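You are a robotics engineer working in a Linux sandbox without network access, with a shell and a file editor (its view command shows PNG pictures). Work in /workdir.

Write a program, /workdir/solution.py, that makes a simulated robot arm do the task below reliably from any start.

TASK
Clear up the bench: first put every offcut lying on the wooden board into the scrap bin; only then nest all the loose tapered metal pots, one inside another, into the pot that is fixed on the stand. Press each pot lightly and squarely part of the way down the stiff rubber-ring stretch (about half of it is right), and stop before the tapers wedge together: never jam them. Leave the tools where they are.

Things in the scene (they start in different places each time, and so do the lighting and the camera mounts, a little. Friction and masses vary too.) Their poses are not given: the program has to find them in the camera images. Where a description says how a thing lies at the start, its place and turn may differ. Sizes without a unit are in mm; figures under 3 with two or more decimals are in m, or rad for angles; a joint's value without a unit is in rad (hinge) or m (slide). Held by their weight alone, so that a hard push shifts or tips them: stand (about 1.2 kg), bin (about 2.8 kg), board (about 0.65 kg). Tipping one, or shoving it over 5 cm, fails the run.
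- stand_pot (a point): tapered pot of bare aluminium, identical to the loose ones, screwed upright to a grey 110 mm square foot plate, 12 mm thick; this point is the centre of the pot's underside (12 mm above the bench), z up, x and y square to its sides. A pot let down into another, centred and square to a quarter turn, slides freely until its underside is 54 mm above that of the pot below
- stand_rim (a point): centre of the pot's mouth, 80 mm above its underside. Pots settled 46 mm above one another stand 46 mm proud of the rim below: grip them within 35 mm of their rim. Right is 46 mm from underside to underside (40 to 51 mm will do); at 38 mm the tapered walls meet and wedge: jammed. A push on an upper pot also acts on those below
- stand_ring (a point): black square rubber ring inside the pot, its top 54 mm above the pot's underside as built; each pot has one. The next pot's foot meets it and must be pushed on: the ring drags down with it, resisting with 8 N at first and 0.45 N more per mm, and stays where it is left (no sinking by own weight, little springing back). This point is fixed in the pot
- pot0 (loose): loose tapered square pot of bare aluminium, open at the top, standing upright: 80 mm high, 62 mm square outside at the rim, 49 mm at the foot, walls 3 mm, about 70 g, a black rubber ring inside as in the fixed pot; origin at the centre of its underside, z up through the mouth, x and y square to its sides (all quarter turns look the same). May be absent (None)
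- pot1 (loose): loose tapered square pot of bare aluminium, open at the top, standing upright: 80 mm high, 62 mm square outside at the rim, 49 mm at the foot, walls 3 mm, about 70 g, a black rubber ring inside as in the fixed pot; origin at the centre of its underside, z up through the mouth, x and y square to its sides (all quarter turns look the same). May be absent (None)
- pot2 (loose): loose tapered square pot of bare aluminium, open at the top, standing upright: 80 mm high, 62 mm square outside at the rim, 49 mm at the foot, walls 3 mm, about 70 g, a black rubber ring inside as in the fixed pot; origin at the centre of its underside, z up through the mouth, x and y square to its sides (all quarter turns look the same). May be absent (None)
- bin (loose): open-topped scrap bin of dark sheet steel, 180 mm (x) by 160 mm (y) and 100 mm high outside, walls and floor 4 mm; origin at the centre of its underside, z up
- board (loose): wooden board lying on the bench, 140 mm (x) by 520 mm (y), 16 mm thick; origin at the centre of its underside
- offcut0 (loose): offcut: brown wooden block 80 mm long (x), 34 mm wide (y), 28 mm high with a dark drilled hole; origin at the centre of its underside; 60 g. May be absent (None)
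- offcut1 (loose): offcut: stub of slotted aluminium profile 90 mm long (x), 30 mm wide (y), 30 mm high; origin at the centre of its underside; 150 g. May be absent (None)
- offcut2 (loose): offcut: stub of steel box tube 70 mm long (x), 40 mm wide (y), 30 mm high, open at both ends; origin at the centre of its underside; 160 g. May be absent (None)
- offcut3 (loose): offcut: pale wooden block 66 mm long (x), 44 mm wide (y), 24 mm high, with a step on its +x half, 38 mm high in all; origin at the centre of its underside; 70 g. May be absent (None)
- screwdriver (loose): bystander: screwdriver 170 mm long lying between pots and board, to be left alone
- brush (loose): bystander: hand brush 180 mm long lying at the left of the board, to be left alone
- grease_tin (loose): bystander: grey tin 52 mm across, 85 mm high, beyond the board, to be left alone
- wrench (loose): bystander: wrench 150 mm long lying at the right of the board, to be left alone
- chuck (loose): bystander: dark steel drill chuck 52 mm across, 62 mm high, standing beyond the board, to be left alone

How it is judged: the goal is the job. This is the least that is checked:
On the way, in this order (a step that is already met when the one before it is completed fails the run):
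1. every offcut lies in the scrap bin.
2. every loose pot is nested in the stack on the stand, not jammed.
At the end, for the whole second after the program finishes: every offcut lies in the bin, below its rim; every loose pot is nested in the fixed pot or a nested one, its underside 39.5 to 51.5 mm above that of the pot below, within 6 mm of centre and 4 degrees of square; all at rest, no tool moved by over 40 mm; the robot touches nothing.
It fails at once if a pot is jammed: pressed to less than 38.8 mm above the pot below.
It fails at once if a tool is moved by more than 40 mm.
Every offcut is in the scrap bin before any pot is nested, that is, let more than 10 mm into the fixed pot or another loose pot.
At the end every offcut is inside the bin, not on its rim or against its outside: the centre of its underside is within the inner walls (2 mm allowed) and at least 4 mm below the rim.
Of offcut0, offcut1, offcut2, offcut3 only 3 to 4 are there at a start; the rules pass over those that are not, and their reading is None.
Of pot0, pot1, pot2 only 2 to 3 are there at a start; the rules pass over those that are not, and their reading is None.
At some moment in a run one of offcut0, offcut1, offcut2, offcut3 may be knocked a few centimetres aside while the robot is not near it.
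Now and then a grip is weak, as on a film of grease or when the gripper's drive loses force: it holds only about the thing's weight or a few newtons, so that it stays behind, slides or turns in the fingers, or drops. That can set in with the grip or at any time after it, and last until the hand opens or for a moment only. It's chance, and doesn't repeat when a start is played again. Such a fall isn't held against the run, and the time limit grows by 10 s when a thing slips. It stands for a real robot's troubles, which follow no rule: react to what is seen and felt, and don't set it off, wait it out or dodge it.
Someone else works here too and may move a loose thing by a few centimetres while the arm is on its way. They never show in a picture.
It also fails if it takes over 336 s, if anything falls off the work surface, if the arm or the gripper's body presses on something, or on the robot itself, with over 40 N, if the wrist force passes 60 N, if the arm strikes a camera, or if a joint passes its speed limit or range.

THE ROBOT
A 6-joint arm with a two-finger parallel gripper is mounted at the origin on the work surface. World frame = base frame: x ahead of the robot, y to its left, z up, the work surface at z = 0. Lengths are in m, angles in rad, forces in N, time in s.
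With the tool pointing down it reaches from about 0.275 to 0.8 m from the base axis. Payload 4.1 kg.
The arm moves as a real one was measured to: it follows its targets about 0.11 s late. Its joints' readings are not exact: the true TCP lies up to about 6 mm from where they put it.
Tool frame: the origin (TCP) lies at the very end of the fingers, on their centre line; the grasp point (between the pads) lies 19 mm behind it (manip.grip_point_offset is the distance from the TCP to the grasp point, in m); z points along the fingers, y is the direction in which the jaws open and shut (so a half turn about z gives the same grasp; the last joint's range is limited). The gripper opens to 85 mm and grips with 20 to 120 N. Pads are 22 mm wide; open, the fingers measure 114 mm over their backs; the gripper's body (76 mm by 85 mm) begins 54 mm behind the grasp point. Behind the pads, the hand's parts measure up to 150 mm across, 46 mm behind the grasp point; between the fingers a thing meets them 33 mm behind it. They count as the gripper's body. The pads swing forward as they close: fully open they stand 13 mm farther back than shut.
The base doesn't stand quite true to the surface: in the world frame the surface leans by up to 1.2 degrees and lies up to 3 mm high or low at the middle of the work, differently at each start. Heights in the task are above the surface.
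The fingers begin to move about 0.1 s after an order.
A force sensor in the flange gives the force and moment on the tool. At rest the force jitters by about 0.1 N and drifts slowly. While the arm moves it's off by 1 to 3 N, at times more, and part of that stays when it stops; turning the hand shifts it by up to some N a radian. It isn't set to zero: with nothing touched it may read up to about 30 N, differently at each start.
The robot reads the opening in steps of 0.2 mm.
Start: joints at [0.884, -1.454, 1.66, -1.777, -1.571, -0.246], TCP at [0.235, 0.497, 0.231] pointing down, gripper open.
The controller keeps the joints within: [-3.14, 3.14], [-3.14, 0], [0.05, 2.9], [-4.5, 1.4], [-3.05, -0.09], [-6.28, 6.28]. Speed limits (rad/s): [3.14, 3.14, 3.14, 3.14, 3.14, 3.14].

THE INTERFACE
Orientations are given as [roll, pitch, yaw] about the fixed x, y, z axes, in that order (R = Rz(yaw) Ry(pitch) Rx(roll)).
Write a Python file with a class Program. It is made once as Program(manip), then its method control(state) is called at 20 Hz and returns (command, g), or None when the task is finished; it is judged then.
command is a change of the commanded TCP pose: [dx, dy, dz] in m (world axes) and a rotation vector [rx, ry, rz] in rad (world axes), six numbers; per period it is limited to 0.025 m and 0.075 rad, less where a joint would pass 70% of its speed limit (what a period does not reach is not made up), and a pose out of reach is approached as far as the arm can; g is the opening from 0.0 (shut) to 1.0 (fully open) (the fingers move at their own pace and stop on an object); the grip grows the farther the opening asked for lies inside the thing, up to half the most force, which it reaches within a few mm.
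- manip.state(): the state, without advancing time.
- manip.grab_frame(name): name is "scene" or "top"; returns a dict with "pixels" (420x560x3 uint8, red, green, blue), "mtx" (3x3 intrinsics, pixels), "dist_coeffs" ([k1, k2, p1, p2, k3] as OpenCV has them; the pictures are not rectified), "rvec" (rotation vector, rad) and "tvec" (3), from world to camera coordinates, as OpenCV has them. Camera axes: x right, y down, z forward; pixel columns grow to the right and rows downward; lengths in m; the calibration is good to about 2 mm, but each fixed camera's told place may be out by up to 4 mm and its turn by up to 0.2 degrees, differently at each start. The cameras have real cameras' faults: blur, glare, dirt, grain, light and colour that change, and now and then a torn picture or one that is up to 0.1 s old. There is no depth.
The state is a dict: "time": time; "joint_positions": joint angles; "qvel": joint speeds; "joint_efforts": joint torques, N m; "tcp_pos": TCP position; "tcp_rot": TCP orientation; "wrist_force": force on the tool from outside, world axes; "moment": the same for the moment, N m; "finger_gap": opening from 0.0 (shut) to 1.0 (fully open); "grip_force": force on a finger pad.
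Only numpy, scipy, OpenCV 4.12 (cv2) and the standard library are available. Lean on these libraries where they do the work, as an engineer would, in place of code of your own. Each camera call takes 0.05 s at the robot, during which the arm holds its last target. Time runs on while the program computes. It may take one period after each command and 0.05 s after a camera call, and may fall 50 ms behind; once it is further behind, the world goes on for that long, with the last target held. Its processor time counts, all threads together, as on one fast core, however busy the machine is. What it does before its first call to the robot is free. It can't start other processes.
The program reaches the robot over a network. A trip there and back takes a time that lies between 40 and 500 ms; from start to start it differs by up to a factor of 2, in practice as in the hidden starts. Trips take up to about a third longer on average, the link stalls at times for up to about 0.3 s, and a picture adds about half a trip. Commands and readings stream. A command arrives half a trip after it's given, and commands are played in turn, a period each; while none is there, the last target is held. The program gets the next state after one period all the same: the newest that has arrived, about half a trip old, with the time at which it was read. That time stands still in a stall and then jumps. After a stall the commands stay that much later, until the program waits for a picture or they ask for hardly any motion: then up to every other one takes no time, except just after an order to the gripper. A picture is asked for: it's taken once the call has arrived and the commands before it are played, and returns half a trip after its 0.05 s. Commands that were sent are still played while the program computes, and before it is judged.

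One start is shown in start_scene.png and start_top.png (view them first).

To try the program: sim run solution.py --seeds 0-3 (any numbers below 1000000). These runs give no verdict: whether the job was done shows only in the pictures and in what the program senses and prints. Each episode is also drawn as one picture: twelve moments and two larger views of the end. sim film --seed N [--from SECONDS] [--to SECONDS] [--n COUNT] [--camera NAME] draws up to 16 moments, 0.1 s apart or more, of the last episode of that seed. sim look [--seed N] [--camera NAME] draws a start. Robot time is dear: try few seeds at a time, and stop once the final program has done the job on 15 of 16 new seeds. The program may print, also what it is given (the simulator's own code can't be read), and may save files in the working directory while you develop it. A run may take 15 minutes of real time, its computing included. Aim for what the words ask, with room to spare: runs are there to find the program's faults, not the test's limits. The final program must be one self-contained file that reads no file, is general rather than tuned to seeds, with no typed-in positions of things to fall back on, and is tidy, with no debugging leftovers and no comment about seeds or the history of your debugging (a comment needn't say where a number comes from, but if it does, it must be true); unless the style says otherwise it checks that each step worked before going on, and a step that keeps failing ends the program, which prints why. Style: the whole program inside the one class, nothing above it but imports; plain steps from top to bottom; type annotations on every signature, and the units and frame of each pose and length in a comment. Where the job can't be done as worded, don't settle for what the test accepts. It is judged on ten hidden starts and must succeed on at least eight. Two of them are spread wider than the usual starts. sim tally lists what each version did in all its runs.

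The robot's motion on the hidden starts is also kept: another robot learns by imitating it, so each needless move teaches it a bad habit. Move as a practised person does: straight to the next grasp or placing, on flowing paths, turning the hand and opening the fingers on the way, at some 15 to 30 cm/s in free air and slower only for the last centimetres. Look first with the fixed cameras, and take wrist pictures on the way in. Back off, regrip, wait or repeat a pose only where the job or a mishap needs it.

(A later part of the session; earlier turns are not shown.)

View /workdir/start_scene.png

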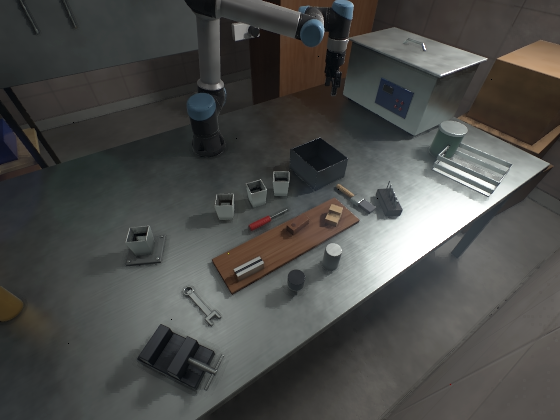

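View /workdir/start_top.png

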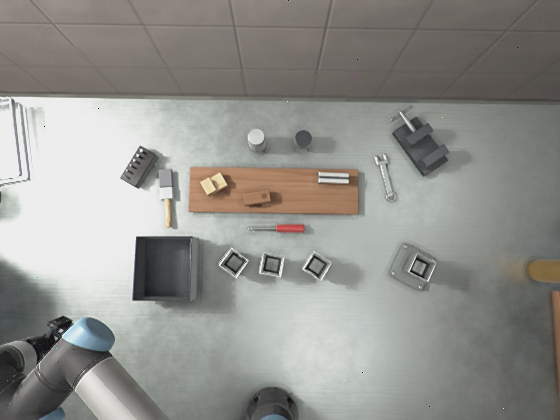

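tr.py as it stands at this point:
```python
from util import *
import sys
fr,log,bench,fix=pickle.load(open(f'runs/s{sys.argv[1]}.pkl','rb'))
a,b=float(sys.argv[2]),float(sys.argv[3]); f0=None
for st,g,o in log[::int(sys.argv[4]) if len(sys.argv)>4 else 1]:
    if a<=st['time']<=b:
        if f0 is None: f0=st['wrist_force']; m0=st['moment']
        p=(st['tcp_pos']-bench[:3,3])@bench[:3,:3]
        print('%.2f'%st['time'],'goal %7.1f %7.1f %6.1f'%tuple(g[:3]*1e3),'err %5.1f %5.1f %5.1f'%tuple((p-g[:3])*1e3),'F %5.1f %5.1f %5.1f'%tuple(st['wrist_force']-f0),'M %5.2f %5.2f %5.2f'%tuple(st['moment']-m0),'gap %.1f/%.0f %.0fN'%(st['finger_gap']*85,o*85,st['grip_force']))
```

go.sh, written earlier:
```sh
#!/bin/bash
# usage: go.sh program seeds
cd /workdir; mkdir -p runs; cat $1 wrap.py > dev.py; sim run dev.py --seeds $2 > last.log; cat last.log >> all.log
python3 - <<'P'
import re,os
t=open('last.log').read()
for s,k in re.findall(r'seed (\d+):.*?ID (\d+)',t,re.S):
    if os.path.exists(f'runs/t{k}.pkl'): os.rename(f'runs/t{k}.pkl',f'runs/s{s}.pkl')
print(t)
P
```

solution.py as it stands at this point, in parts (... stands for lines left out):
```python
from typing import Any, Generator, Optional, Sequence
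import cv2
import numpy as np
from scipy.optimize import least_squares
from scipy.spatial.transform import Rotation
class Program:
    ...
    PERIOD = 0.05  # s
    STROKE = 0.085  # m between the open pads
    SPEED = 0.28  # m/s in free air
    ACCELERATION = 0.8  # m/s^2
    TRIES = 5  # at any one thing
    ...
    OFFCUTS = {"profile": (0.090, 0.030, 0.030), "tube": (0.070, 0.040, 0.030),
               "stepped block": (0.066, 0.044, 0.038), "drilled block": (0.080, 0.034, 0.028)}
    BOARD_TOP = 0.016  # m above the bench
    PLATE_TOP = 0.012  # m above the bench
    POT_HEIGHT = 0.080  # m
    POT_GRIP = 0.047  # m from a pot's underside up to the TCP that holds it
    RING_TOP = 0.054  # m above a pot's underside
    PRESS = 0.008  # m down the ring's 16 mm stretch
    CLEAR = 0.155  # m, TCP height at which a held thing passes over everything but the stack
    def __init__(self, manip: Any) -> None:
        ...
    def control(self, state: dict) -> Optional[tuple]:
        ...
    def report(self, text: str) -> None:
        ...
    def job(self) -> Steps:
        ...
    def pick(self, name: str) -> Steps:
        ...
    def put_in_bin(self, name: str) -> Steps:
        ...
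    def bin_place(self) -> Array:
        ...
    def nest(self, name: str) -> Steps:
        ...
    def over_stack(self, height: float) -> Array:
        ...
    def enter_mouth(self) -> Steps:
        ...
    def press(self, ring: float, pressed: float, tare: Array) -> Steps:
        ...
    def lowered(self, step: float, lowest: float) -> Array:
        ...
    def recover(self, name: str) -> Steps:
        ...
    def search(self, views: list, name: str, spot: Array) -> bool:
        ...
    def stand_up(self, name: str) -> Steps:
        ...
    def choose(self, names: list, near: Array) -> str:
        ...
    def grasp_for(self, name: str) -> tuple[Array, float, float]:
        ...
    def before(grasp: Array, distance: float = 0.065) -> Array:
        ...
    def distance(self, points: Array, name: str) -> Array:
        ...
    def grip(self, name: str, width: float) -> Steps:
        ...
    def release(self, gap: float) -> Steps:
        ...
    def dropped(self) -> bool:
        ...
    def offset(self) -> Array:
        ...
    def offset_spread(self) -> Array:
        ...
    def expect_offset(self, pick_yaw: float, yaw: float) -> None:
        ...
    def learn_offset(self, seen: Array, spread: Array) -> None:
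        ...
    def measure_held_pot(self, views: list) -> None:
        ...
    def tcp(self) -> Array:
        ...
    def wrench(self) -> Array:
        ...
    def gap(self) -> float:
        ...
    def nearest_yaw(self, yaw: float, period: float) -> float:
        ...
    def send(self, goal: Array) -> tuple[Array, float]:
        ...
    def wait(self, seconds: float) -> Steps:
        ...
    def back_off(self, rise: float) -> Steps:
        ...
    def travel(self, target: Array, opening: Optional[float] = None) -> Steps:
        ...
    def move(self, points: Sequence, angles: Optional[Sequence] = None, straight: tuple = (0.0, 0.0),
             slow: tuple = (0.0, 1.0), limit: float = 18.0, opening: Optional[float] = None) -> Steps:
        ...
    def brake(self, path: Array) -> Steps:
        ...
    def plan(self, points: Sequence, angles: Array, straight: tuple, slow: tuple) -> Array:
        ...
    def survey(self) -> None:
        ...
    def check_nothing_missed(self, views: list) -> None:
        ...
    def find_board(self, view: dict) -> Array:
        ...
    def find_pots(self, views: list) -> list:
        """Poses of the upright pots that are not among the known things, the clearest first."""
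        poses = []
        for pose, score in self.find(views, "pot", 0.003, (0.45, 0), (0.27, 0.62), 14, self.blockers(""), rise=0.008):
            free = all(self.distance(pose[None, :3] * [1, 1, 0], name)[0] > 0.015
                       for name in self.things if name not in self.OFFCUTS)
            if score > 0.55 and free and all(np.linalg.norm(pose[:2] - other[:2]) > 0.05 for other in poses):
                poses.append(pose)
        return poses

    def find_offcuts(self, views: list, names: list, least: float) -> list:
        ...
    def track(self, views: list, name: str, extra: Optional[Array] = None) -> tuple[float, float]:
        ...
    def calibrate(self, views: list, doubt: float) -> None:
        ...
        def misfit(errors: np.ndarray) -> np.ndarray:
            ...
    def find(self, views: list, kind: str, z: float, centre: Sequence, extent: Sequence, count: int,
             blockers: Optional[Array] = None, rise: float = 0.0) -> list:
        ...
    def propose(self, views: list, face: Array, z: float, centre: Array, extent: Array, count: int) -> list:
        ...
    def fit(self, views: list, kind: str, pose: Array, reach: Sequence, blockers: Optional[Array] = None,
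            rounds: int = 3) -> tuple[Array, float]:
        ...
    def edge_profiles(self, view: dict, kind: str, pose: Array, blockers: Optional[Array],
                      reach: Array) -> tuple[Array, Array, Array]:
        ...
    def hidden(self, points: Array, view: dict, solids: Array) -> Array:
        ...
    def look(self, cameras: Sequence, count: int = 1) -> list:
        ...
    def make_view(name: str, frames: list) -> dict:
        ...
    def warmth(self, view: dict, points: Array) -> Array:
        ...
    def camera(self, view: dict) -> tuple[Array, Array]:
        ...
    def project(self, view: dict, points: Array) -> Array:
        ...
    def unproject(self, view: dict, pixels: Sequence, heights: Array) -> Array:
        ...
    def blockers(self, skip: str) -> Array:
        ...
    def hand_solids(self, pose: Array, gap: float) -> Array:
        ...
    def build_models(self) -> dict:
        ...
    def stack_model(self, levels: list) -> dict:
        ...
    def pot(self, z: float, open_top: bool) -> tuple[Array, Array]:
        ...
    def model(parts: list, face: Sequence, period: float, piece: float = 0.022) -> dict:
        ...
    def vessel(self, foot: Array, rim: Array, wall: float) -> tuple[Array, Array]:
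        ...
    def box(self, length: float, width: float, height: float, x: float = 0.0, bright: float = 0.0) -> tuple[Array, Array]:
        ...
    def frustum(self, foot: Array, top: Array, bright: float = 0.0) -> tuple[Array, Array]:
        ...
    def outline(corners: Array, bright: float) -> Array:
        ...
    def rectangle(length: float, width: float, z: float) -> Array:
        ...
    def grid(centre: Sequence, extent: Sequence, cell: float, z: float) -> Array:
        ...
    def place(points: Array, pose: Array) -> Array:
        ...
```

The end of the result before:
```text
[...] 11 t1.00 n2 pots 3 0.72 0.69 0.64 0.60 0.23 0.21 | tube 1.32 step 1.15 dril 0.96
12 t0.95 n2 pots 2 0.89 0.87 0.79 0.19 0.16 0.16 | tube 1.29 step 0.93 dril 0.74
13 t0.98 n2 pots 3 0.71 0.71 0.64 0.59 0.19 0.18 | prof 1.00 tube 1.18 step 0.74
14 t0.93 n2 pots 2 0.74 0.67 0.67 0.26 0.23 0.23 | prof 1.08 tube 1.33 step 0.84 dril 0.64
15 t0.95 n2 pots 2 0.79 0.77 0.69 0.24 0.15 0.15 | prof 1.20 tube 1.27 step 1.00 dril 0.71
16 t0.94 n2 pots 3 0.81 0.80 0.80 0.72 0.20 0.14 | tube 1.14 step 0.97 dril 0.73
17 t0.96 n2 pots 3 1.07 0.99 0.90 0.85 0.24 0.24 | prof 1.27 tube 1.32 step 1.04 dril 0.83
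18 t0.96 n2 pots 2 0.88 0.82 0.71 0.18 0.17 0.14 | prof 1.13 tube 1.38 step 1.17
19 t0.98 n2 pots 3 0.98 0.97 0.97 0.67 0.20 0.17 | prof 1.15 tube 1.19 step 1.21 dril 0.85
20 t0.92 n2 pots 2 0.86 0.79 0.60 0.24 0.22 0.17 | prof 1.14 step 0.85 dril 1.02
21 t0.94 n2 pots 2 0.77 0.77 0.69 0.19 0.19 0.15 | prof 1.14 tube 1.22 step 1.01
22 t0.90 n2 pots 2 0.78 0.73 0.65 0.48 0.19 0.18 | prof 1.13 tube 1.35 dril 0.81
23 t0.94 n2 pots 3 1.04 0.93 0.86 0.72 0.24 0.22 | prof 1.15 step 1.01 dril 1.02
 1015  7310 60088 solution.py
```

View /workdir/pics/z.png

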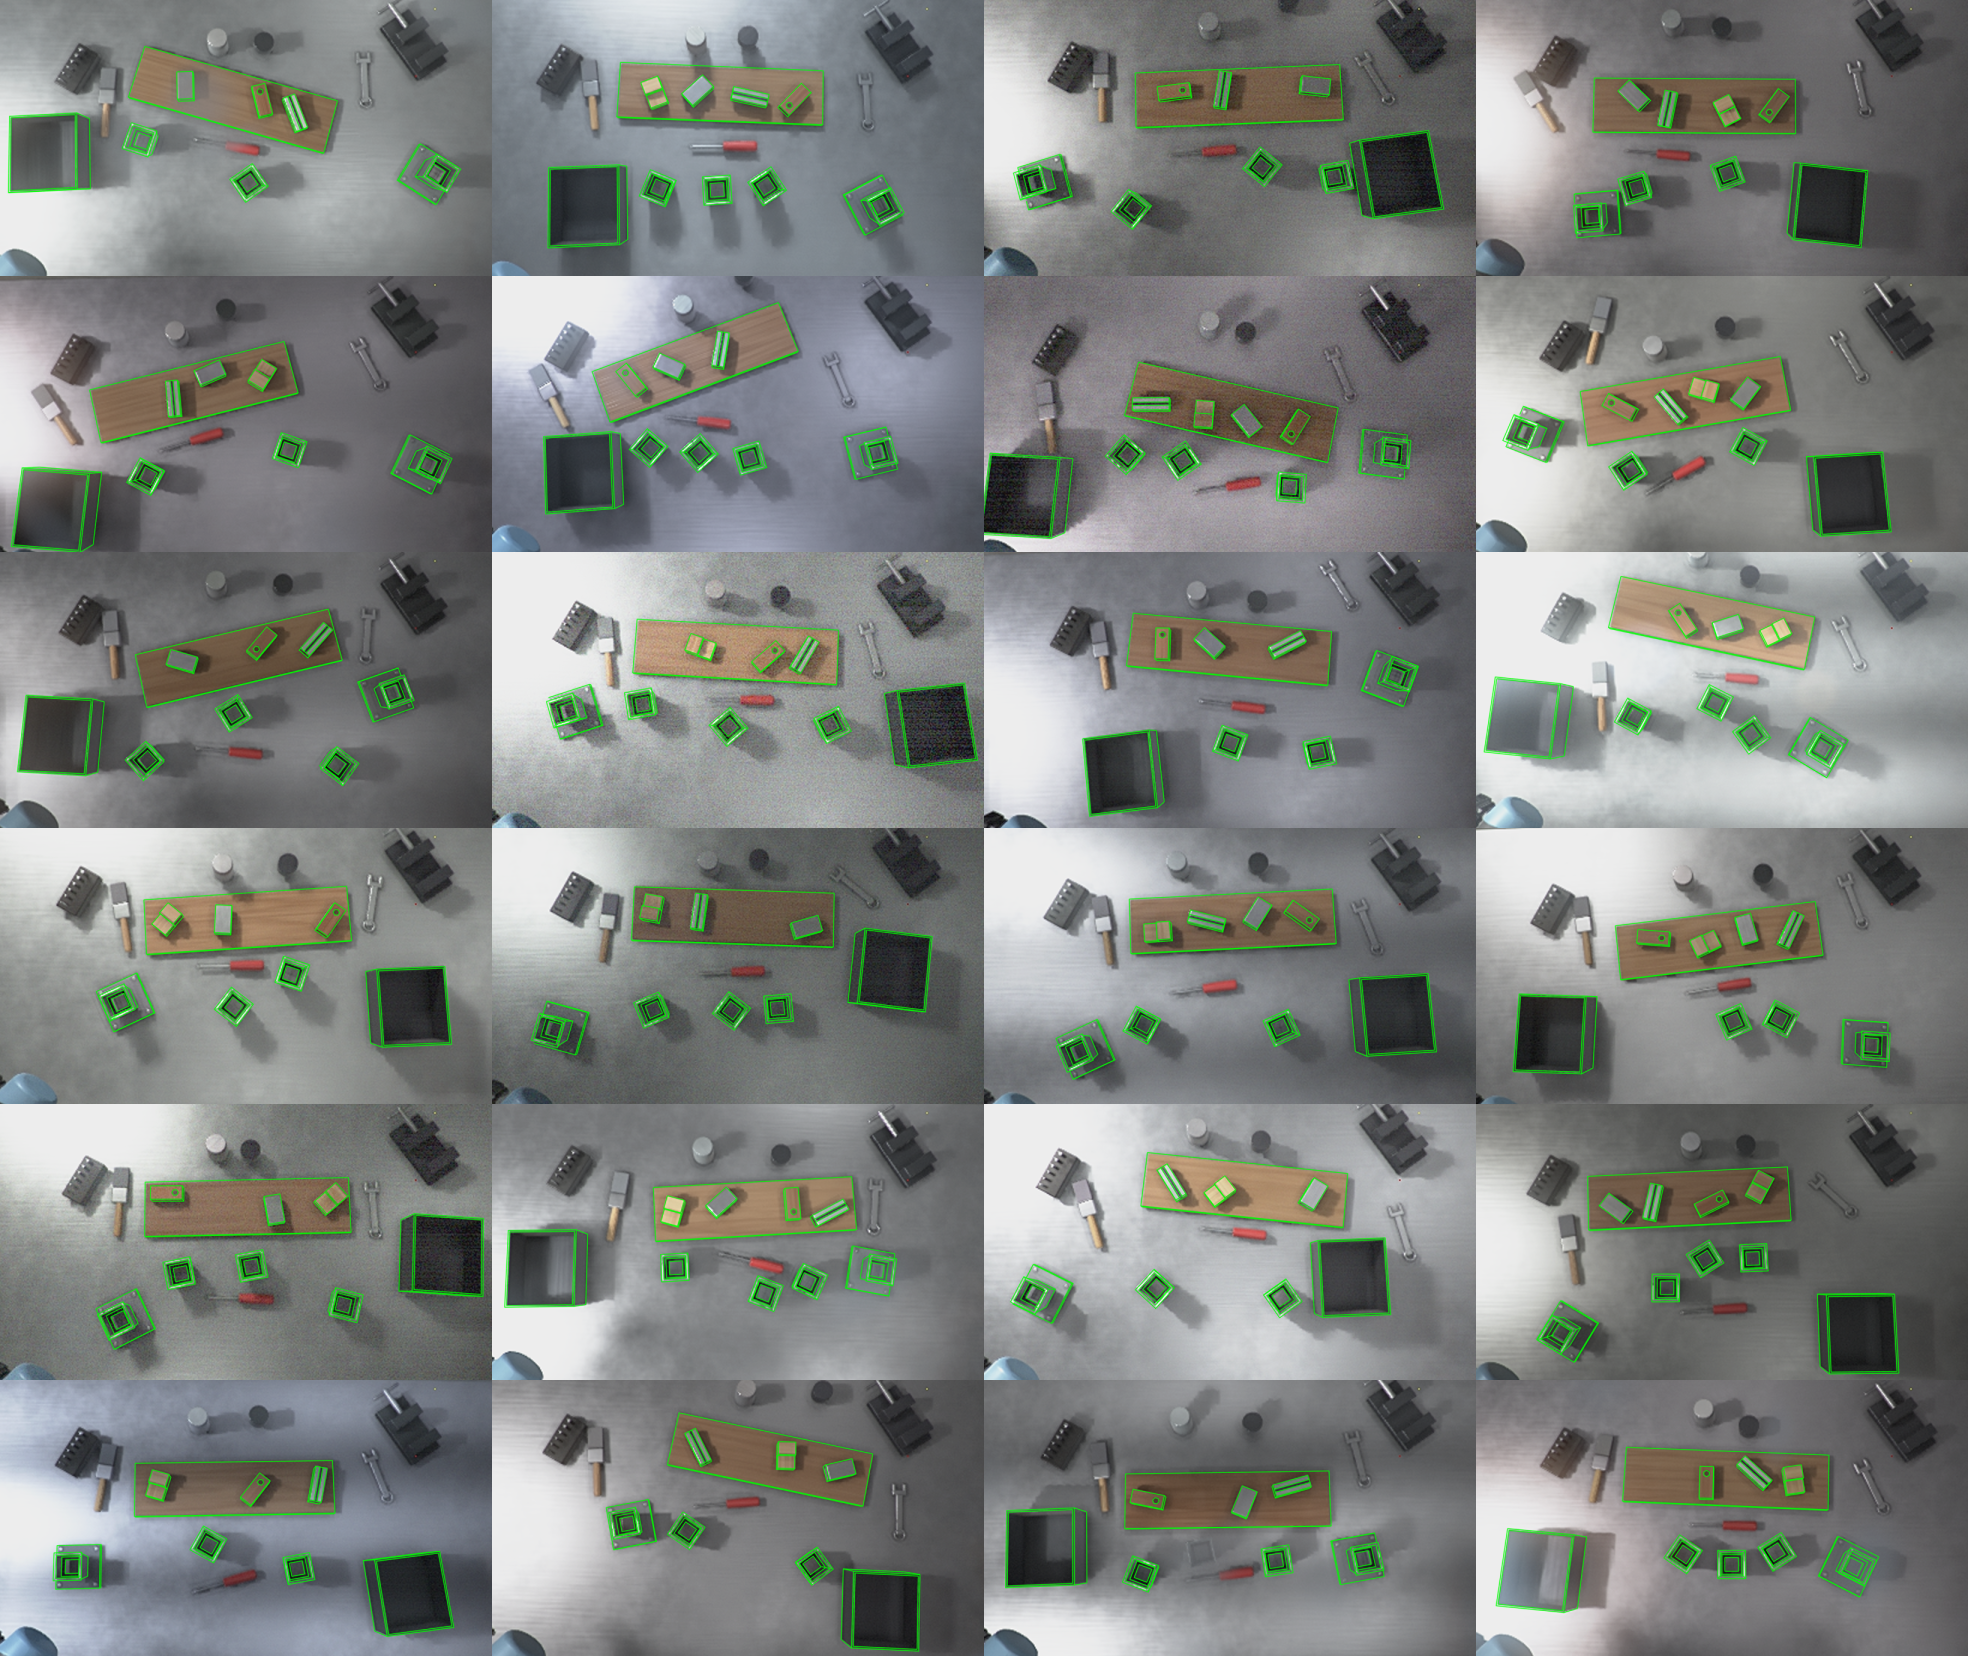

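```bash
cd /workdir; sed -i 's/if score > 0.55 and free and all/if score > 0.38 and free and all/' solution.py
cat >> wrap.py <<'E'
    def learn_offset(s,seen,spread):
        mm=lambda v:((v+[0,0,s.POT_GRIP])*1e3).round(1); a=s.offset()
        _P.learn_offset(s,seen,spread)
        print('      KF prior',mm(a),'seen',mm(seen),'sd',(np.sqrt(np.diag(spread))*1e3).round(1),'->',mm(s.offset()),'sd',(np.sqrt(np.diag(s.offset_spread()))*1e3).round(1))
    def press(s,ring,pressed,tare):
        g=s.goal.copy(); r=yield from _P.press(s,ring,pressed,tare)
        print('      press %.1f %s by height %.1f'%(r[0]*1e3,r[1],(ring-s.tcp()[2])*1e3),'load',(s.wrench()-tare)[[0,1,2,5]].round(2),'yield',((s.goal-g)[[0,1,3]]*[1e3,1e3,57.3]).round(1)); return r
    def track(s,v,name,extra=None):
        o=s.things[name][1]; r=_P.track(s,v,name,extra)
        if r[0]<.55 or r[1]>0: print('      track',name,'%.2f'%r[0],((s.things[name][1]-o)*[1e3,1e3,1e3,57.3]).round(1))
        return r
E
time ./go.sh solution.py 2-5
```

```text
seed 2: ran (69.73 s, 1.42 s of it while the program computed)
  peaks (forces smoothed over 0.04 s; joint_speed as a share of its limit): {'wrist_N': 13.92, 'joint_speed': 0.44}; upsets: ['bin was moved 19 mm at 8.4 s', 'offcut2 knocked at 55.1 s']
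  printed:
    ID 00249265
      0.5 s  found board, bin, stand, pot 1, pot 2, pot 3, tube, profile, drilled block
      9.0 s  the bin has moved 18 mm
          track bin 1.25 [16.2 -9.   0.   0.1]
     10.5 s  the drilled block is in the bin
     17.5 s  the tube is in the bin
     26.6 s  the profile is in the bin
          KF prior [ 0.  0. -2.] seen [-5.7  3.5 -7.2] sd [ 9.4 11.5  9. ] -> [-1.2 -1.8 -2.7] sd [1.2 1.4 1.2]
          KF prior [-1.2 -1.8 -2.7] seen [-0.8 -1.5 -1.2] sd [1. 1. 1.] -> [-0.8 -1.8 -1.9] sd [0.7 0.8 0.7]
          press 7.7 True by height 9.2 load [-2.52e+00 -2.32e+00  1.17e+01 -1.00e-02] yield [-0.4 -0.3  0. ]
     38.1 s  the pot 1 is nested, 7.7 mm down the ring
          track stand 0.61 [ 2.  -3.7  0.   1.7]
          KF prior [-0.9 -1.6 -2. ] seen [-2.5  0.8 -5.6] sd [8.  9.9 7.1] -> [-0.3 -1.9 -2.9] sd [1.  1.1 0.9]
     47.9 s  the foot touched the rim: shifting it
          KF prior [-0.3 -1.9 -2.9] seen [-0.3 -1.9 -0.7] sd [1.e+03 1.e+03 7.e-01] -> [ 0.3 -2.7 -1.5] sd [0.9 1.1 0.6]
          KF prior [ 0.3 -2.7 -1.5] seen [ 2.1 -4.5 -1.2] sd [1. 1. 1.] -> [ 1.3 -3.8 -1.3] sd [0.7 0.7 0.5]
          press 7.5 True by height 7.9 load [-1.18  2.04 12.81  0.13] yield [-0.   0.8 -0.2]
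     51.8 s  the pot 2 is nested, 7.5 mm down the ring
          KF prior [-0.1 -1.8 -1.5] seen [ 1.7 -3.7 -2.2] sd [ 8.7 10.7  7.2] -> [ 0.6 -2.3 -2.3] sd [1.  1.1 0.8]
     63.0 s  the foot touched the rim: shifting it
          KF prior [ 0.6 -2.3 -2.3] seen [ 0.6 -2.3  0.1] sd [1.e+03 1.e+03 7.e-01] -> [ 1.2 -3.  -0.9] sd [1.  1.1 0.5]
          KF prior [ 1.2 -3.  -0.9] seen [ 3.1 -4.2 -0.6] sd [1. 1. 1.] -> [ 2.2 -3.9 -0.7] sd [0.7 0.7 0.5]
          press 7.5 True by height 7.7 load [ 1.28  1.72 11.2   0.05] yield [ 0.   0.4 -0.6]
     67.2 s  the pot 3 is nested, 7.5 mm down the ring
     67.8 s  done: 3 offcuts in the bin, 3 pots nested
seed 3: ran (53.44 s, 1.42 s of it while the program computed)
  peaks (forces smoothed over 0.04 s; joint_speed as a share of its limit): {'wrist_N': 14.83, 'joint_speed': 0.54}; upsets: ['bin was moved 25 mm at 7.3 s', 'offcut3 knocked at 34.5 s']
  printed:
    ID 02926231
      0.3 s  found board, bin, stand, pot 1, pot 2, tube, stepped block, profile, drilled block
          track tube 0.96 [ 3.2 -1.   0.  -1.7]
      8.5 s  the bin has moved 26 mm
          track bin 1.09 [-14.3  22.    0.   -0.5]
      9.9 s  the tube is in the bin
     17.0 s  the drilled block is in the bin
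     23.8 s  the stepped block is in the bin
     31.9 s  the profile is in the bin
          KF prior [ 0.  0. -2.] seen [-2.1 -0.4 -4.4] sd [1.2 0.9 1.4] -> [-1.5 -0.7 -3.4] sd [1.1 0.8 1.1]
          KF prior [-1.5 -0.7 -3.4] seen [-1.1 -0.6 -1.6] sd [1. 1. 1.] -> [-1.1 -0.8 -2.5] sd [0.7 0.6 0.7]
          press 7.6 True by height 9.4 load [-3.69 -2.77 12.74  0.11] yield [-0.4 -0.1  0. ]
     41.5 s  the pot 1 is nested, 7.6 mm down the ring
          track stand 0.46 [ 2.  -2.2  0.   3.3]
          KF prior [-1.1 -0.7 -2.4] seen [-1.1 -1.  -4.8] sd [0.9 0.8 1.2] -> [-0.9 -1.2 -3.7] sd [0.7 0.7 0.8]
          KF prior [-0.9 -1.2 -3.7] seen [-0.5 -1.2 -2.3] sd [1. 1. 1.] -> [-0.6 -1.2 -3.1] sd [0.6 0.6 0.6]
          press 7.9 True by height 9.2 load [-5.46  0.48 14.51  0.02] yield [-0.4  0.  -0.1]
     51.1 s  the pot 2 is nested, 7.9 mm down the ring
     51.7 s  done: 4 offcuts in the bin, 2 pots nested
seed 4: ran (52.0 s, 1.73 s of it while the program computed)
  peaks (forces smoothed over 0.04 s; joint_speed as a share of its limit): {'wrist_N': 16.62, 'joint_speed': 0.38}
  printed:
    ID 07433669
      0.3 s  found board, bin, stand, pot 1, pot 2, tube, stepped block, profile
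          track bin 1.06 [-2.1  0.7  0.   0. ]
      9.2 s  the profile is in the bin
     17.5 s  the tube is in the bin
          track bin 0.92 [ 2.8 -1.8  0.   0.8]
     26.9 s  the stepped block is in the bin
          KF prior [ 0.  0. -2.] seen [-1.2  1.8  2. ] sd [1.4 0.7 1.6] -> [-2.2  1.5  0.2] sd [1.1 0.7 1.1]
          press 6.7 True by height 4.4 load [ 1.65 -0.47 -0.18  0.04] yield [ 1.2  0.3 -0.2]
     37.7 s  the pot 2 is nested, 6.7 mm down the ring
          KF prior [-1.9  1.4 -0.3] seen [-4.3  3.6 -2.6] sd [0.8 0.7 1. ] -> [-3.9  3.3 -1.9] sd [0.7 0.6 0.8]
          KF prior [-3.9  3.3 -1.9] seen [-3.5  2.7 -3.1] sd [1. 1. 1.] -> [-3.8  3.1 -2.4] sd [0.6 0.5 0.6]
          press 7.5 True by height 6.3 load [-3.3   3.9  14.   -0.06] yield [-0.4  0.6 -0.1]
     49.7 s  the pot 1 is nested, 7.5 mm down the ring
     50.3 s  done: 3 offcuts in the bin, 2 pots nested
seed 5: ran (66.22 s, 1.77 s of it while the program computed)
  peaks (forces smoothed over 0.04 s; joint_speed as a share of its limit): {'wrist_N': 13.13, 'joint_speed': 0.49}; upsets: ['offcut2 knocked at 58.0 s']
  printed:
    ID 01277916
      0.5 s  found board, bin, stand, pot 1, pot 2, pot 3, profile, tube, drilled block
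      6.3 s  the grip was lost
      6.5 s  looking for the drilled block again
          track bin 0.65 [-2.3  2.4  0.  -0.9]
     14.1 s  the drilled block is in the bin
     21.4 s  the tube is in the bin
          track bin 0.56 [ 1.1 -2.3  0.   1.2]
     29.8 s  the profile is in the bin
          KF prior [ 0.  0. -2.] seen [-5.9 -0.9 -7. ] sd [1.4 0.8 1.6] -> [-4.  -0.6 -4.4] sd [1.2 0.7 1.1]
          KF prior [-4.  -0.6 -4.4] seen [-3.3 -0.6 -2.4] sd [1. 1. 1.] -> [-3.3 -0.5 -3.3] sd [0.8 0.6 0.7]
          press 7.6 True by height 9.6 load [-3.61 -0.11 13.9   0.07] yield [-0.7  0.  -0.1]
     40.7 s  the pot 2 is nested, 7.6 mm down the ring
          track stand 0.51 [0. 0. 0. 0.]
          KF prior [-2.8 -1.6 -3. ] seen [-5.7 -1.6 -7.5] sd [1.7 0.8 1.6] -> [-3.3 -1.2 -4.5] sd [1.  0.7 0.9]
          KF prior [-3.3 -1.2 -4.5] seen [-3.3 -1.2 -2.8] sd [1. 1. 1.] -> [-3.1 -1.1 -3.7] sd [0.7 0.6 0.7]
          press 7.8 True by height 9.5 load [-1.68  0.72 11.43  0.02] yield [-0.  0.  0.]
     51.5 s  the pot 3 is nested, 7.8 mm down the ring
          track stand 0.45 [0. 0. 0. 0.]
          KF prior [-2.9 -1.6 -3.4] seen [-3.5 -0.3 -7. ] sd [1.1 0.7 1.2] -> [-2.8 -0.5 -5. ] sd [0.8 0.6 0.8]
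          KF prior [-2.8 -0.5 -5. ] seen [-2.8 -0.5 -2.8] sd [1. 1. 1.] -> [-2.7 -0.4 -4.2] sd [0.6 0.5 0.6]
          press 7.7 True by height 9.9 load [-1.330e+00  4.400e-01  1.078e+01 -1.000e-02] yield [0. 0. 0.]
     63.8 s  the pot 1 is nested, 7.7 mm down the ring
     64.4 s  done: 3 offcuts in the bin, 3 pots nested
seed 2 drawn, picture: /workdir/pics/film_32_2.png
seed 3 drawn, picture: /workdir/pics/film_32_3.png
seed 4 drawn, picture: /workdir/pics/film_32_4.png
seed 5 drawn, picture: /workdir/pics/film_32_5.png
4 run


real	1m28.772s
user	0m0.056s
sys	0m0.018s
```

```bash
cd /workdir; python3 tr.py 5 4.4 6.8; echo; python3 tr.py 4 34.3 37.7 ; echo; python3 tr.py 3 49.3 51.1; sim film --seed 5 --from 4.5 --to 11 --n 12
```

```text
4.44 goal   627.9   244.5   51.5 err   0.2   0.1  31.0 F   0.0   0.0   0.0 M  0.00  0.00  0.00 gap 65.9/6 0N
4.49 goal   627.9   244.5   48.5 err   0.3   0.1  28.9 F  -0.8  -0.4   0.1 M  0.00 -0.02 -0.00 gap 65.9/6 0N
4.54 goal   627.9   244.5   45.5 err   0.2   0.0  25.3 F  -1.2  -1.2  -1.4 M -0.03 -0.02  0.01 gap 65.9/6 0N
4.59 goal   627.9   244.5   42.5 err   0.0   0.0  21.6 F   0.1  -1.5  -1.9 M -0.06 -0.02  0.03 gap 65.9/6 0N
4.62 goal   627.9   244.5   39.6 err  -0.0  -0.0  20.8 F   0.7  -0.0  -1.9 M  0.00 -0.02 -0.00 gap 65.9/6 0N
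4.69 goal   627.9   244.5   36.6 err  -0.1  -0.0  17.8 F  -0.1  -0.4  -1.9 M -0.02 -0.02  0.01 gap 65.9/6 0N
4.73 goal   627.9   244.5   33.6 err  -0.1  -0.0  17.8 F  -0.4   0.2  -1.3 M -0.02 -0.03  0.01 gap 65.9/6 0N
4.79 goal   627.9   244.5   30.7 err  -0.0  -0.0  17.1 F  -0.8  -1.2  -1.7 M -0.02 -0.04  0.01 gap 65.9/6 0N
4.83 goal   627.9   244.5   27.7 err   0.0   0.0  17.6 F  -0.7  -0.6  -1.7 M -0.01 -0.04  0.01 gap 65.9/6 0N
4.89 goal   627.9   244.5   25.0 err   0.1  -0.0  16.9 F  -1.0  -0.2  -2.2 M -0.02 -0.03  0.02 gap 65.9/6 0N
4.92 goal   627.9   244.5   24.0 err   0.0  -0.0  15.8 F  -0.7  -0.3  -1.9 M -0.01 -0.01  0.01 gap 65.9/6 0N
4.97 goal   627.9   244.5   24.0 err  -0.0  -0.0  12.8 F  -1.1  -0.3  -1.9 M -0.01 -0.01  0.01 gap 65.9/5 0N
5.04 goal   627.9   244.5   24.0 err   0.0   0.0   8.9 F   0.2   0.2  -1.8 M  0.01 -0.04 -0.01 gap 65.9/5 0N
5.09 goal   627.9   244.5   24.0 err   0.0  -0.0   6.0 F  -0.3  -0.1  -1.4 M -0.03 -0.03  0.01 gap 65.9/4 0N
5.14 goal   627.9   244.5   24.0 err  -0.0  -0.0   3.3 F   0.2  -0.5  -1.3 M -0.00 -0.03 -0.01 gap 65.9/4 0N
5.19 goal   627.9   244.5   24.0 err  -0.1  -0.0   1.4 F  -0.2  -0.6  -1.5 M -0.00 -0.01 -0.01 gap 65.9/3 0N
5.22 goal   627.9   244.5   24.0 err  -0.1  -0.0   0.6 F  -0.5  -0.8  -1.2 M -0.00  0.00  0.00 gap 65.9/3 0N
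5.29 goal   627.9   244.5   24.0 err  -0.1  -0.0   0.1 F  -0.4  -0.8  -1.6 M  0.00 -0.03  0.01 gap 58.8/3 0N
5.34 goal   627.9   244.5   24.0 err  -0.0  -0.0   0.0 F  -0.2  -0.8  -1.6 M -0.00 -0.03  0.01 gap 52.9/3 0N
5.39 goal   627.9   244.5   24.0 err  -0.0  -0.0  -0.0 F  -0.0  -0.6  -1.5 M -0.01 -0.04  0.01 gap 46.9/2 0N
5.44 goal   627.9   244.5   24.0 err  -0.0  -0.0  -0.0 F  -0.2  -0.8  -1.4 M -0.02 -0.05  0.00 gap 40.8/1 0N
5.49 goal   627.9   244.5   24.0 err  -0.0  -0.0  -0.0 F  -0.4  -0.8  -0.9 M  0.05  0.09  0.00 gap 35.1/1 0N
5.52 goal   627.9   244.5   24.0 err   0.0  -0.0   0.0 F   0.3  -1.4  -1.4 M -0.11 -0.11  0.01 gap 34.2/1 0N
5.59 goal   627.9   244.5   24.0 err   0.1   0.0   0.2 F  -0.9  -1.1   2.9 M -0.13  0.20  0.01 gap 32.8/1 60N
5.64 goal   627.9   244.5   25.3 err   0.1   0.1  -1.1 F  -0.3  -0.9   1.3 M -0.06 -0.01  0.01 gap 32.8/1 60N
5.69 goal   627.9   244.5   28.0 err   0.2   0.0  -3.8 F  -0.3  -1.0   0.9 M -0.05 -0.01  0.01 gap 32.8/1 60N
5.73 goal   627.9   244.5   33.0 err   0.2   0.0  -8.7 F   0.2  -1.5   1.9 M -0.19 -0.11  0.00 gap 32.8/1 60N
5.79 goal   627.9   244.5   40.0 err   0.2   0.0 -15.8 F  -0.0  -1.2   1.1 M -0.07 -0.06  0.01 gap 32.8/1 60N
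5.84 goal   627.9   244.5   49.0 err   0.0  -0.0 -24.8 F  -0.0  -1.1  -1.7 M -0.02 -0.05  0.02 gap 33.7/1 11N
5.89 goal   627.9   244.5   60.0 err  -0.1  -0.0 -35.3 F  -0.2  -0.9  -2.2 M -0.01 -0.06  0.00 gap 33.9/1 4N
5.94 goal   627.9   244.5   73.0 err  -0.2  -0.1 -46.7 F  -0.8  -0.4  -3.0 M -0.01 -0.06  0.00 gap 33.9/1 4N
5.97 goal   627.9   244.5   86.9 err  -0.2  -0.1 -58.8 F  -0.2  -0.9  -2.7 M -0.03 -0.07  0.01 gap 33.9/1 3N
6.04 goal   627.9   244.5  100.9 err  -0.2  -0.1 -66.4 F   0.8  -1.5  -3.3 M -0.03 -0.09  0.00 gap 33.9/1 3N
6.08 goal   627.0   245.1  114.5 err   0.8  -0.7 -74.1 F  -0.0  -0.6  -3.1 M  0.02 -0.03 -0.00 gap 33.9/1 2N
6.14 goal   624.2   246.7  126.4 err   3.5  -2.2 -75.5 F  -0.3  -0.3  -3.1 M -0.03 -0.05  0.00 gap 31.4/1 0N
6.18 goal   619.8   249.3  136.1 err   8.1  -4.8 -76.1 F  -0.1  -2.0  -2.5 M -0.01 -0.02  0.02 gap 24.8/1 0N
6.21 goal   613.3   253.0  144.0 err  14.6  -8.6 -78.0 F  -0.5  -1.1  -2.5 M  0.00 -0.03  0.00 gap 20.8/1 0N
6.29 goal   606.7   256.9  148.6 err  21.3 -12.3 -60.6 F  -1.5  -0.6  -2.5 M -0.03 -0.09  0.01 gap 10.3/1 0N
6.34 goal   601.1   260.2  151.3 err  26.5 -15.2 -49.5 F   0.5  -1.4  -1.8 M -0.02 -0.13 -0.01 gap 10.0/1 0N
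6.39 goal   597.0   262.5  152.7 err  29.1 -16.7 -38.1 F  -0.1  -0.8  -1.5 M -0.05 -0.14 -0.01 gap 10.0/1 0N
6.42 goal   595.0   263.7  153.4 err  29.3 -16.9 -31.0 F   1.0  -1.4  -2.0 M -0.07 -0.17 -0.00 gap 10.0/1 0N
6.47 goal   595.0   263.7  153.4 err  25.2 -14.4 -20.8 F   0.7  -2.0  -1.3 M -0.07 -0.13  0.01 gap 10.0/3 0N
6.54 goal   595.0   263.7  153.4 err  17.7 -10.1 -10.7 F   0.1  -1.1  -1.7 M -0.04  0.00  0.06 gap 10.0/3 0N
6.59 goal   595.0   263.7  153.4 err  11.9  -6.6  -5.8 F  -1.1   0.1  -0.5 M  0.02  0.01  0.04 gap 10.0/3 0N
6.64 goal   595.0   263.7  153.4 err   6.8  -3.7  -2.8 F  -0.6   0.1  -0.3 M  0.05  0.08  0.04 gap 10.0/3 0N
6.69 goal   595.0   263.7  153.4 err   3.2  -1.6  -1.1 F  -2.0   0.3  -0.5 M  0.08  0.11  0.05 gap 10.0/3 0N
6.74 goal   595.0   263.7  153.4 err   1.4  -0.5  -0.2 F  -1.8  -1.2  -0.9 M  0.04  0.06  0.04 gap 10.5/3 0N
6.78 goal   595.0   263.7  154.0 err   0.7  -0.2  -0.6 F  -1.5  -0.9  -1.4 M  0.02  0.04  0.05 gap 14.8/3 0N

34.33 goal   426.3  -468.4  147.7 err  -1.7   1.2  13.1 F   0.0   0.0   0.0 M  0.00  0.00  0.00 gap 60.0/4 65N
34.38 goal   426.7  -468.6  144.9 err  -1.9   1.3  15.4 F  -0.2   0.1   0.3 M  0.02  0.00 -0.00 gap 60.0/4 65N
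34.42 goal   426.8  -468.7  144.0 err  -1.7   1.2  14.5 F  -1.2   0.0   0.4 M  0.03  0.01 -0.01 gap 60.0/4 65N
34.48 goal   426.8  -468.7  144.0 err  -1.3   0.9  11.2 F  -0.8  -0.0  -0.0 M  0.01  0.01 -0.00 gap 60.0/4 65N
34.52 goal   426.8  -468.7  144.0 err  -0.8   0.6   7.2 F  -0.4  -0.7  -0.2 M  0.01  0.00 -0.01 gap 60.0/4 65N
34.58 goal   426.8  -468.7  144.0 err  -0.5   0.4   3.7 F   0.6   0.1  -0.0 M  0.00 -0.01  0.00 gap 60.0/4 65N
34.62 goal   426.8  -468.7  143.3 err  -0.3   0.3   2.2 F   0.0   0.4  -0.1 M -0.00 -0.00  0.00 gap 60.0/4 65N
34.67 goal   426.8  -468.7  142.6 err  -0.2   0.2   1.8 F   0.1   0.2  -0.6 M  0.00 -0.01  0.01 gap 60.0/4 65N
34.73 goal   426.8  -468.7  141.9 err  -0.1   0.1   2.1 F  -0.4   0.2  -0.2 M  0.00  0.01 -0.00 gap 60.0/4 65N
34.78 goal   426.8  -468.7  141.2 err  -0.0   0.1   2.7 F  -0.2   0.7  -0.3 M  0.01  0.01 -0.00 gap 60.0/4 65N
34.83 goal   426.8  -468.7  140.5 err  -0.0   0.0   3.1 F  -0.4   0.6  -0.5 M  0.01 -0.01  0.00 gap 60.0/4 65N
34.88 goal   426.8  -468.7  139.9 err  -0.0   0.0   3.2 F  -0.2  -0.2  -0.3 M  0.01 -0.00 -0.00 gap 60.0/4 65N
34.91 goal   426.8  -468.7  139.4 err  -0.0   0.0   3.2 F  -0.6  -0.0  -0.2 M -0.01  0.00  0.01 gap 60.0/4 65N
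34.98 goal   426.8  -468.7  138.7 err  -0.0   0.0   3.0 F   0.2  -0.2  -0.5 M  0.01 -0.01 -0.01 gap 60.0/4 65N
35.02 goal   426.8  -468.7  138.0 err  -0.0   0.0   3.0 F   0.0   0.3  -0.0 M  0.02  0.00 -0.00 gap 60.0/4 65N
35.07 goal   426.8  -468.7  137.3 err  -0.0   0.0   3.1 F  -0.2   0.3  -0.2 M  0.01  0.00 -0.01 gap 60.0/4 65N
35.12 goal   426.8  -468.7  136.6 err  -0.0   0.1   3.2 F  -0.1   0.4   0.0 M  0.02  0.01 -0.01 gap 60.0/4 65N
35.18 goal   426.8  -468.7  135.9 err  -0.0   0.0   3.2 F  -0.5   0.1   0.3 M -0.00  0.00  0.01 gap 60.0/4 65N
35.23 goal   426.8  -468.7  135.3 err  -0.0   0.0   3.2 F  -0.3   0.1  -0.1 M -0.01 -0.01  0.01 gap 60.0/4 65N
35.27 goal   426.8  -468.7  134.7 err  -0.0   0.0   3.2 F  -0.3  -0.2  -0.4 M -0.01  0.01  0.01 gap 60.0/4 65N
35.33 goal   426.8  -468.7  134.0 err  -0.0   0.0   3.2 F  -0.2   0.1  -0.6 M  0.01 -0.00  0.01 gap 60.0/4 65N
35.37 goal   426.8  -468.7  133.5 err  -0.0   0.0   3.2 F  -0.5  -0.0  -0.4 M -0.00 -0.00 -0.01 gap 60.0/4 65N
35.42 goal   426.8  -468.7  132.8 err  -0.0   0.0   3.1 F  -0.4   0.2  -0.3 M  0.02  0.00 -0.00 gap 60.0/4 65N
35.48 goal   426.8  -468.7  131.6 err  -0.0   0.0   3.7 F  -0.4   0.3  -0.4 M  0.01  0.01  0.01 gap 60.0/4 65N
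35.53 goal   426.8  -468.7  130.4 err  -0.0   0.0   4.2 F  -0.5   0.2  -0.3 M  0.03  0.01 -0.01 gap 60.0/4 65N
35.58 goal   426.8  -468.7  129.2 err  -0.0   0.1   4.8 F  -0.5   0.6  -0.6 M  0.01  0.01 -0.01 gap 60.0/4 65N
35.63 goal   426.8  -468.7  128.0 err  -0.0   0.0   5.3 F  -0.2   0.4   0.3 M  0.00  0.01 -0.01 gap 60.0/4 65N
35.67 goal   426.8  -468.7  126.8 err  -0.0   0.0   5.8 F  -0.2   0.6  -0.0 M  0.01  0.00  0.00 gap 60.0/4 65N
35.73 goal   426.8  -468.7  125.6 err   0.0   0.0   6.0 F   0.3   0.4  -0.3 M -0.07 -0.13 -0.01 gap 60.0/4 65N
35.77 goal   426.8  -468.7  124.4 err   0.0  -0.0   6.1 F   1.0   0.3   0.5 M -0.14 -0.27 -0.01 gap 60.0/4 65N
35.82 goal   426.8  -468.7  123.2 err   0.1  -0.0   6.3 F   1.5  -0.5   0.3 M -0.20 -0.40 -0.04 gap 60.0/4 65N
35.87 goal   426.8  -468.7  122.0 err   0.1  -0.1   6.4 F   1.4  -1.1   0.6 M -0.28 -0.54 -0.06 gap 60.0/4 65N
35.92 goal   426.8  -468.7  120.8 err   0.2  -0.1   6.2 F   2.5  -1.4   0.8 M -0.36 -0.74 -0.05 gap 60.0/4 65N
35.98 goal   426.9  -468.7  119.6 err   0.2  -0.1   6.1 F   2.5  -1.3   0.8 M -0.30 -0.74 -0.06 gap 60.0/4 65N
36.03 goal   426.9  -468.7  118.4 err   0.2  -0.1   6.0 F   2.9  -0.6   0.6 M -0.25 -0.73 -0.07 gap 60.0/4 65N
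36.08 goal   426.9  -468.7  117.2 err   0.2  -0.1   6.0 F   2.4  -0.4   0.9 M -0.21 -0.74 -0.05 gap 60.0/4 65N
36.13 goal   426.9  -468.7  116.0 err   0.2  -0.1   6.1 F   2.1  -0.2   0.8 M -0.16 -0.72 -0.07 gap 60.0/4 65N
36.17 goal   427.0  -468.7  114.8 err   0.2  -0.0   6.2 F   2.6  -0.5   0.8 M -0.15 -0.73 -0.07 gap 60.0/4 65N
36.22 goal   427.0  -468.7  113.6 err   0.1  -0.0   6.5 F   2.5  -0.0   0.6 M -0.11 -0.74 -0.08 gap 60.0/4 65N
36.27 goal   427.0  -468.7  113.6 err   0.2   0.0   5.0 F   2.7  -0.1   1.3 M -0.07 -0.72 -0.06 gap 60.0/4 65N
36.32 goal   427.0  -468.7  112.8 err   0.2   0.0   4.8 F   2.3   0.4   0.9 M -0.04 -0.71 -0.06 gap 60.0/4 65N
36.38 goal   427.1  -468.7  112.0 err   0.2   0.0   4.2 F   2.5   0.3   1.4 M  0.01 -0.72 -0.07 gap 60.0/4 65N
36.43 goal   427.1  -468.6  111.2 err   0.3  -0.0   4.0 F   1.3   3.9   9.5 M  1.04 -0.21 -0.11 gap 60.0/4 65N
36.48 goal   427.1  -468.6  110.4 err   0.3  -0.1   4.4 F   1.3   4.7  10.8 M  1.20 -0.13 -0.15 gap 60.0/4 65N
36.52 goal   427.1  -468.5  109.6 err   0.4  -0.1   4.7 F   0.5   5.1  10.7 M  1.28 -0.04 -0.13 gap 60.0/4 65N
36.58 goal   427.1  -468.4  108.8 err   0.5  -0.2   4.8 F   1.2   5.2  11.5 M  1.34 -0.10 -0.14 gap 60.0/4 65N
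36.62 goal   427.1  -468.4  108.0 err   0.5  -0.3   4.9 F   1.7   5.4  12.6 M  1.39 -0.17 -0.12 gap 60.0/4 66N
36.67 goal   427.1  -468.3  107.4 err   0.5  -0.3   5.0 F   1.7   5.8  13.2 M  1.45 -0.24 -0.10 gap 60.0/4 66N
36.73 goal   427.1  -468.2  106.6 err   0.6  -0.3   4.9 F   2.7   5.5  13.8 M  1.49 -0.35 -0.06 gap 60.0/4 66N
36.78 goal   427.1  -468.1  106.4 err   0.6  -0.4   4.3 F   3.2   5.7  15.0 M  1.45 -0.46 -0.01 gap 60.0/4 66N
36.82 goal   427.2  -468.0  106.4 err   0.6  -0.5   3.9 F   2.8   5.7  15.5 M  1.40 -0.53  0.02 gap 60.0/4 66N
36.87 goal   427.2  -468.0  106.4 err   0.7  -0.5   3.2 F   3.5   5.2  15.6 M  1.35 -0.62  0.05 gap 60.0/4 66N
36.93 goal   427.2  -467.9  106.4 err   0.7  -0.5   2.4 F   4.3   4.3  15.9 M  1.15 -0.73  0.03 gap 60.0/4 66N
36.96 goal   428.0  -468.4  108.5 err   0.0   0.0   0.0 F   4.4   4.2  16.3 M  1.08 -0.76  0.05 gap 60.0/4 66N
37.02 goal   428.0  -468.4  108.5 err   0.1   0.0  -0.4 F   4.4   3.5  16.3 M  0.91 -0.75  0.07 gap 60.0/4 66N
37.08 goal   428.0  -468.4  108.5 err   0.1   0.1  -0.5 F   4.1   3.1  16.0 M  0.80 -0.67  0.04 gap 60.0/4 66N
37.13 goal   428.0  -468.4  108.5 err   0.1   0.1  -0.4 F   3.6   1.7  11.7 M  0.49 -0.63  0.05 gap 60.0/4 66N
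37.18 goal   428.0  -468.4  108.5 err   0.1   0.1  -0.2 F   2.7   0.1   1.6 M -0.07 -0.66  0.06 gap 60.0/4 65N
37.23 goal   428.0  -468.4  108.5 err   0.2   0.1  -0.1 F   2.1  -0.5  -0.6 M -0.21 -0.56  0.05 gap 60.0/4 65N
37.26 goal   428.0  -468.4  108.5 err   0.1   0.1  -0.1 F   1.5  -0.6  -0.5 M -0.21 -0.50  0.02 gap 60.0/4 65N
37.27 goal   428.0  -468.4  108.5 err   0.2   0.0  -0.0 F   1.4  -0.4  -0.4 M -0.19 -0.50  0.04 gap 60.0/4 65N
37.27 goal   428.0  -468.4  108.5 err   0.2   0.0  -0.0 F   1.4  -0.4  -0.4 M -0.19 -0.50  0.04 gap 60.0/7 65N
37.27 goal   428.0  -468.4  108.5 err   0.2   0.0  -0.0 F   1.4  -0.4  -0.4 M -0.19 -0.50  0.04 gap 60.0/7 65N
37.48 goal   428.0  -468.4  108.5 err   0.2   0.0   0.0 F   1.8  -0.2  -0.9 M -0.20 -0.53  0.03 gap 60.0/7 65N
37.52 goal   428.0  -468.4  108.5 err   0.1   0.0  -0.0 F   1.7  -0.3  -0.7 M -0.20 -0.52  0.04 gap 60.0/7 65N
37.58 goal   428.0  -468.4  108.5 err   0.1   0.0  -0.0 F   1.9  -0.4  -0.8 M -0.21 -0.52  0.05 gap 60.0/7 65N
37.62 goal   428.0  -468.4  108.5 err   0.2  -0.0  -0.0 F   1.9  -0.5  -0.6 M -0.20 -0.52  0.04 gap 60.0/7 65N
37.68 goal   428.0  -468.4  110.4 err   0.1   0.0  -2.0 F   0.5   0.3  -0.2 M -0.04 -0.13 -0.00 gap 61.5/7 3N

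49.30 goal   332.3   293.1  176.5 err  -0.0  -0.0   6.3 F   0.0   0.0   0.0 M  0.00  0.00  0.00 gap 60.0/4 65N
49.35 goal   332.3   293.1  175.3 err  -0.0  -0.0   6.4 F  -0.5   0.4  -0.5 M  0.00  0.01 -0.00 gap 60.0/4 65N
49.39 goal   332.3   293.1  174.1 err  -0.0  -0.0   6.6 F   0.0   0.6   0.1 M -0.00  0.01 -0.01 gap 60.0/4 65N
49.43 goal   332.3   293.1  172.9 err  -0.1  -0.0   6.8 F  -0.1   0.6  -0.2 M -0.01  0.01  0.00 gap 60.0/4 65N
49.50 goal   332.3   293.1  171.7 err  -0.0  -0.0   6.4 F  -0.5   0.6  -0.5 M -0.00  0.01 -0.00 gap 60.0/4 65N
49.56 goal   332.3   293.1  170.5 err  -0.0  -0.0   6.2 F  -0.2  -0.2  -0.7 M -0.00  0.00 -0.00 gap 60.0/4 65N
49.61 goal   332.3   293.1  169.3 err  -0.1  -0.0   6.2 F  -0.4   0.2  -0.1 M -0.00  0.00 -0.01 gap 60.0/4 65N
49.66 goal   332.3   293.1  168.1 err  -0.0  -0.0   6.2 F  -0.3  -0.2  -0.2 M -0.00  0.01 -0.01 gap 60.0/4 65N
49.69 goal   332.3   293.1  166.9 err  -0.0  -0.0   6.6 F  -0.5   0.3  -0.3 M  0.01  0.02 -0.00 gap 60.0/4 65N
49.74 goal   332.3   293.1  165.7 err  -0.0  -0.0   6.6 F  -0.2  -0.2  -0.4 M -0.00  0.02 -0.00 gap 60.0/4 65N
49.78 goal   332.3   293.1  164.5 err  -0.1  -0.0   6.8 F  -0.6  -0.4  -0.7 M  0.00  0.02 -0.01 gap 60.0/4 65N
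49.86 goal   332.3   293.1  164.5 err  -0.1  -0.0   5.0 F  -0.6  -0.3  -0.6 M  0.05  0.02 -0.01 gap 60.0/4 65N
49.91 goal   332.3   293.1  163.7 err  -0.0  -0.0   4.6 F  -0.5  -0.2  -0.4 M  0.07  0.01 -0.01 gap 60.0/4 65N
49.95 goal   332.3   293.1  162.9 err  -0.0  -0.0   4.5 F   0.2   0.4  -1.0 M  0.07  0.02 -0.01 gap 60.0/4 65N
50.01 goal   332.3   293.1  162.1 err  -0.0  -0.0   3.9 F  -0.4   0.5  -0.8 M  0.09  0.02 -0.01 gap 60.0/4 65N
50.05 goal   332.3   293.1  161.3 err  -0.1  -0.0   3.9 F  -0.8   0.1  -0.8 M  0.07  0.04 -0.00 gap 60.0/4 65N
50.08 goal   332.3   293.1  160.5 err  -0.1  -0.0   4.3 F  -0.6   0.1  -0.3 M  0.08  0.03 -0.00 gap 60.0/4 65N
50.16 goal   332.3   293.1  159.7 err  -0.0  -0.0   4.1 F  -0.3   0.4  -0.5 M  0.09  0.01 -0.00 gap 60.0/4 65N
50.20 goal   332.3   293.1  158.9 err  -0.0   0.0   4.3 F  -0.3   0.4  -0.5 M  0.09  0.02  0.00 gap 60.0/4 65N
50.25 goal   332.3   293.1  158.1 err  -0.1  -0.0   4.3 F  -0.9   0.3   0.0 M  0.08  0.04 -0.01 gap 60.0/4 65N
50.30 goal   332.3   293.1  157.3 err   0.1   0.1   4.5 F  -2.9   0.7   8.1 M  0.15  0.80 -0.04 gap 60.0/4 65N
50.36 goal   332.3   293.1  156.5 err   0.2   0.2   4.6 F  -3.8   0.8   9.5 M  0.09  1.04 -0.06 gap 60.0/4 66N
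50.41 goal   332.2   293.1  155.7 err   0.2   0.2   4.6 F  -3.4   0.3   9.9 M  0.10  1.02 -0.08 gap 60.0/4 66N
50.44 goal   332.2   293.1  154.9 err   0.2   0.2   4.9 F  -3.6   0.6  10.0 M  0.12  1.03 -0.08 gap 60.0/4 66N
50.51 goal   332.2   293.1  154.1 err   0.3   0.3   4.7 F  -3.5   0.6  10.1 M  0.14  1.04 -0.08 gap 60.0/4 66N
50.54 goal   332.2   293.1  153.3 err   0.3   0.3   5.0 F  -3.7   0.8  10.7 M  0.15  1.06 -0.08 gap 60.0/4 66N
50.60 goal   332.1   293.1  152.9 err   0.3   0.3   4.4 F  -3.6   1.0  11.2 M  0.16  1.06 -0.07 gap 60.0/4 66N
50.66 goal   332.1   293.1  152.9 err   0.3   0.3   3.5 F  -4.1   1.0  11.3 M  0.14  1.22 -0.07 gap 60.0/4 66N
50.70 goal   332.0   293.1  152.9 err   0.3   0.3   2.8 F  -5.0   0.8  12.4 M  0.10  1.39 -0.04 gap 60.0/4 66N
50.75 goal   332.0   293.1  152.9 err   0.4   0.3   2.1 F  -6.0   0.3  13.6 M  0.08  1.59 -0.00 gap 60.0/4 66N
50.81 goal   331.9   293.1  152.9 err   0.4   0.4   1.3 F  -6.2   0.9  13.9 M  0.10  1.65  0.02 gap 60.0/4 66N
50.86 goal   331.9   293.1  152.9 err   0.3   0.4   0.9 F  -6.4   0.8  13.8 M  0.09  1.65  0.03 gap 60.0/7 66N
50.90 goal   331.9   293.1  152.9 err   0.3   0.4   0.8 F  -6.4   0.7  14.0 M  0.10  1.64  0.05 gap 60.0/7 66N
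50.96 goal   331.9   293.1  152.9 err   0.3   0.4   0.7 F  -6.1   0.6  14.1 M  0.11  1.58  0.06 gap 60.0/7 66N
51.00 goal   331.9   293.1  152.9 err   0.2   0.4   0.7 F  -5.9   0.7  13.5 M  0.13  1.48  0.06 gap 60.0/7 66N
51.05 goal   331.9   293.1  152.9 err   0.2   0.4   0.7 F  -5.2   0.9  13.5 M  0.16  1.38  0.06 gap 60.0/7 66N
picture: /workdir/pics/part_0_5.png
```

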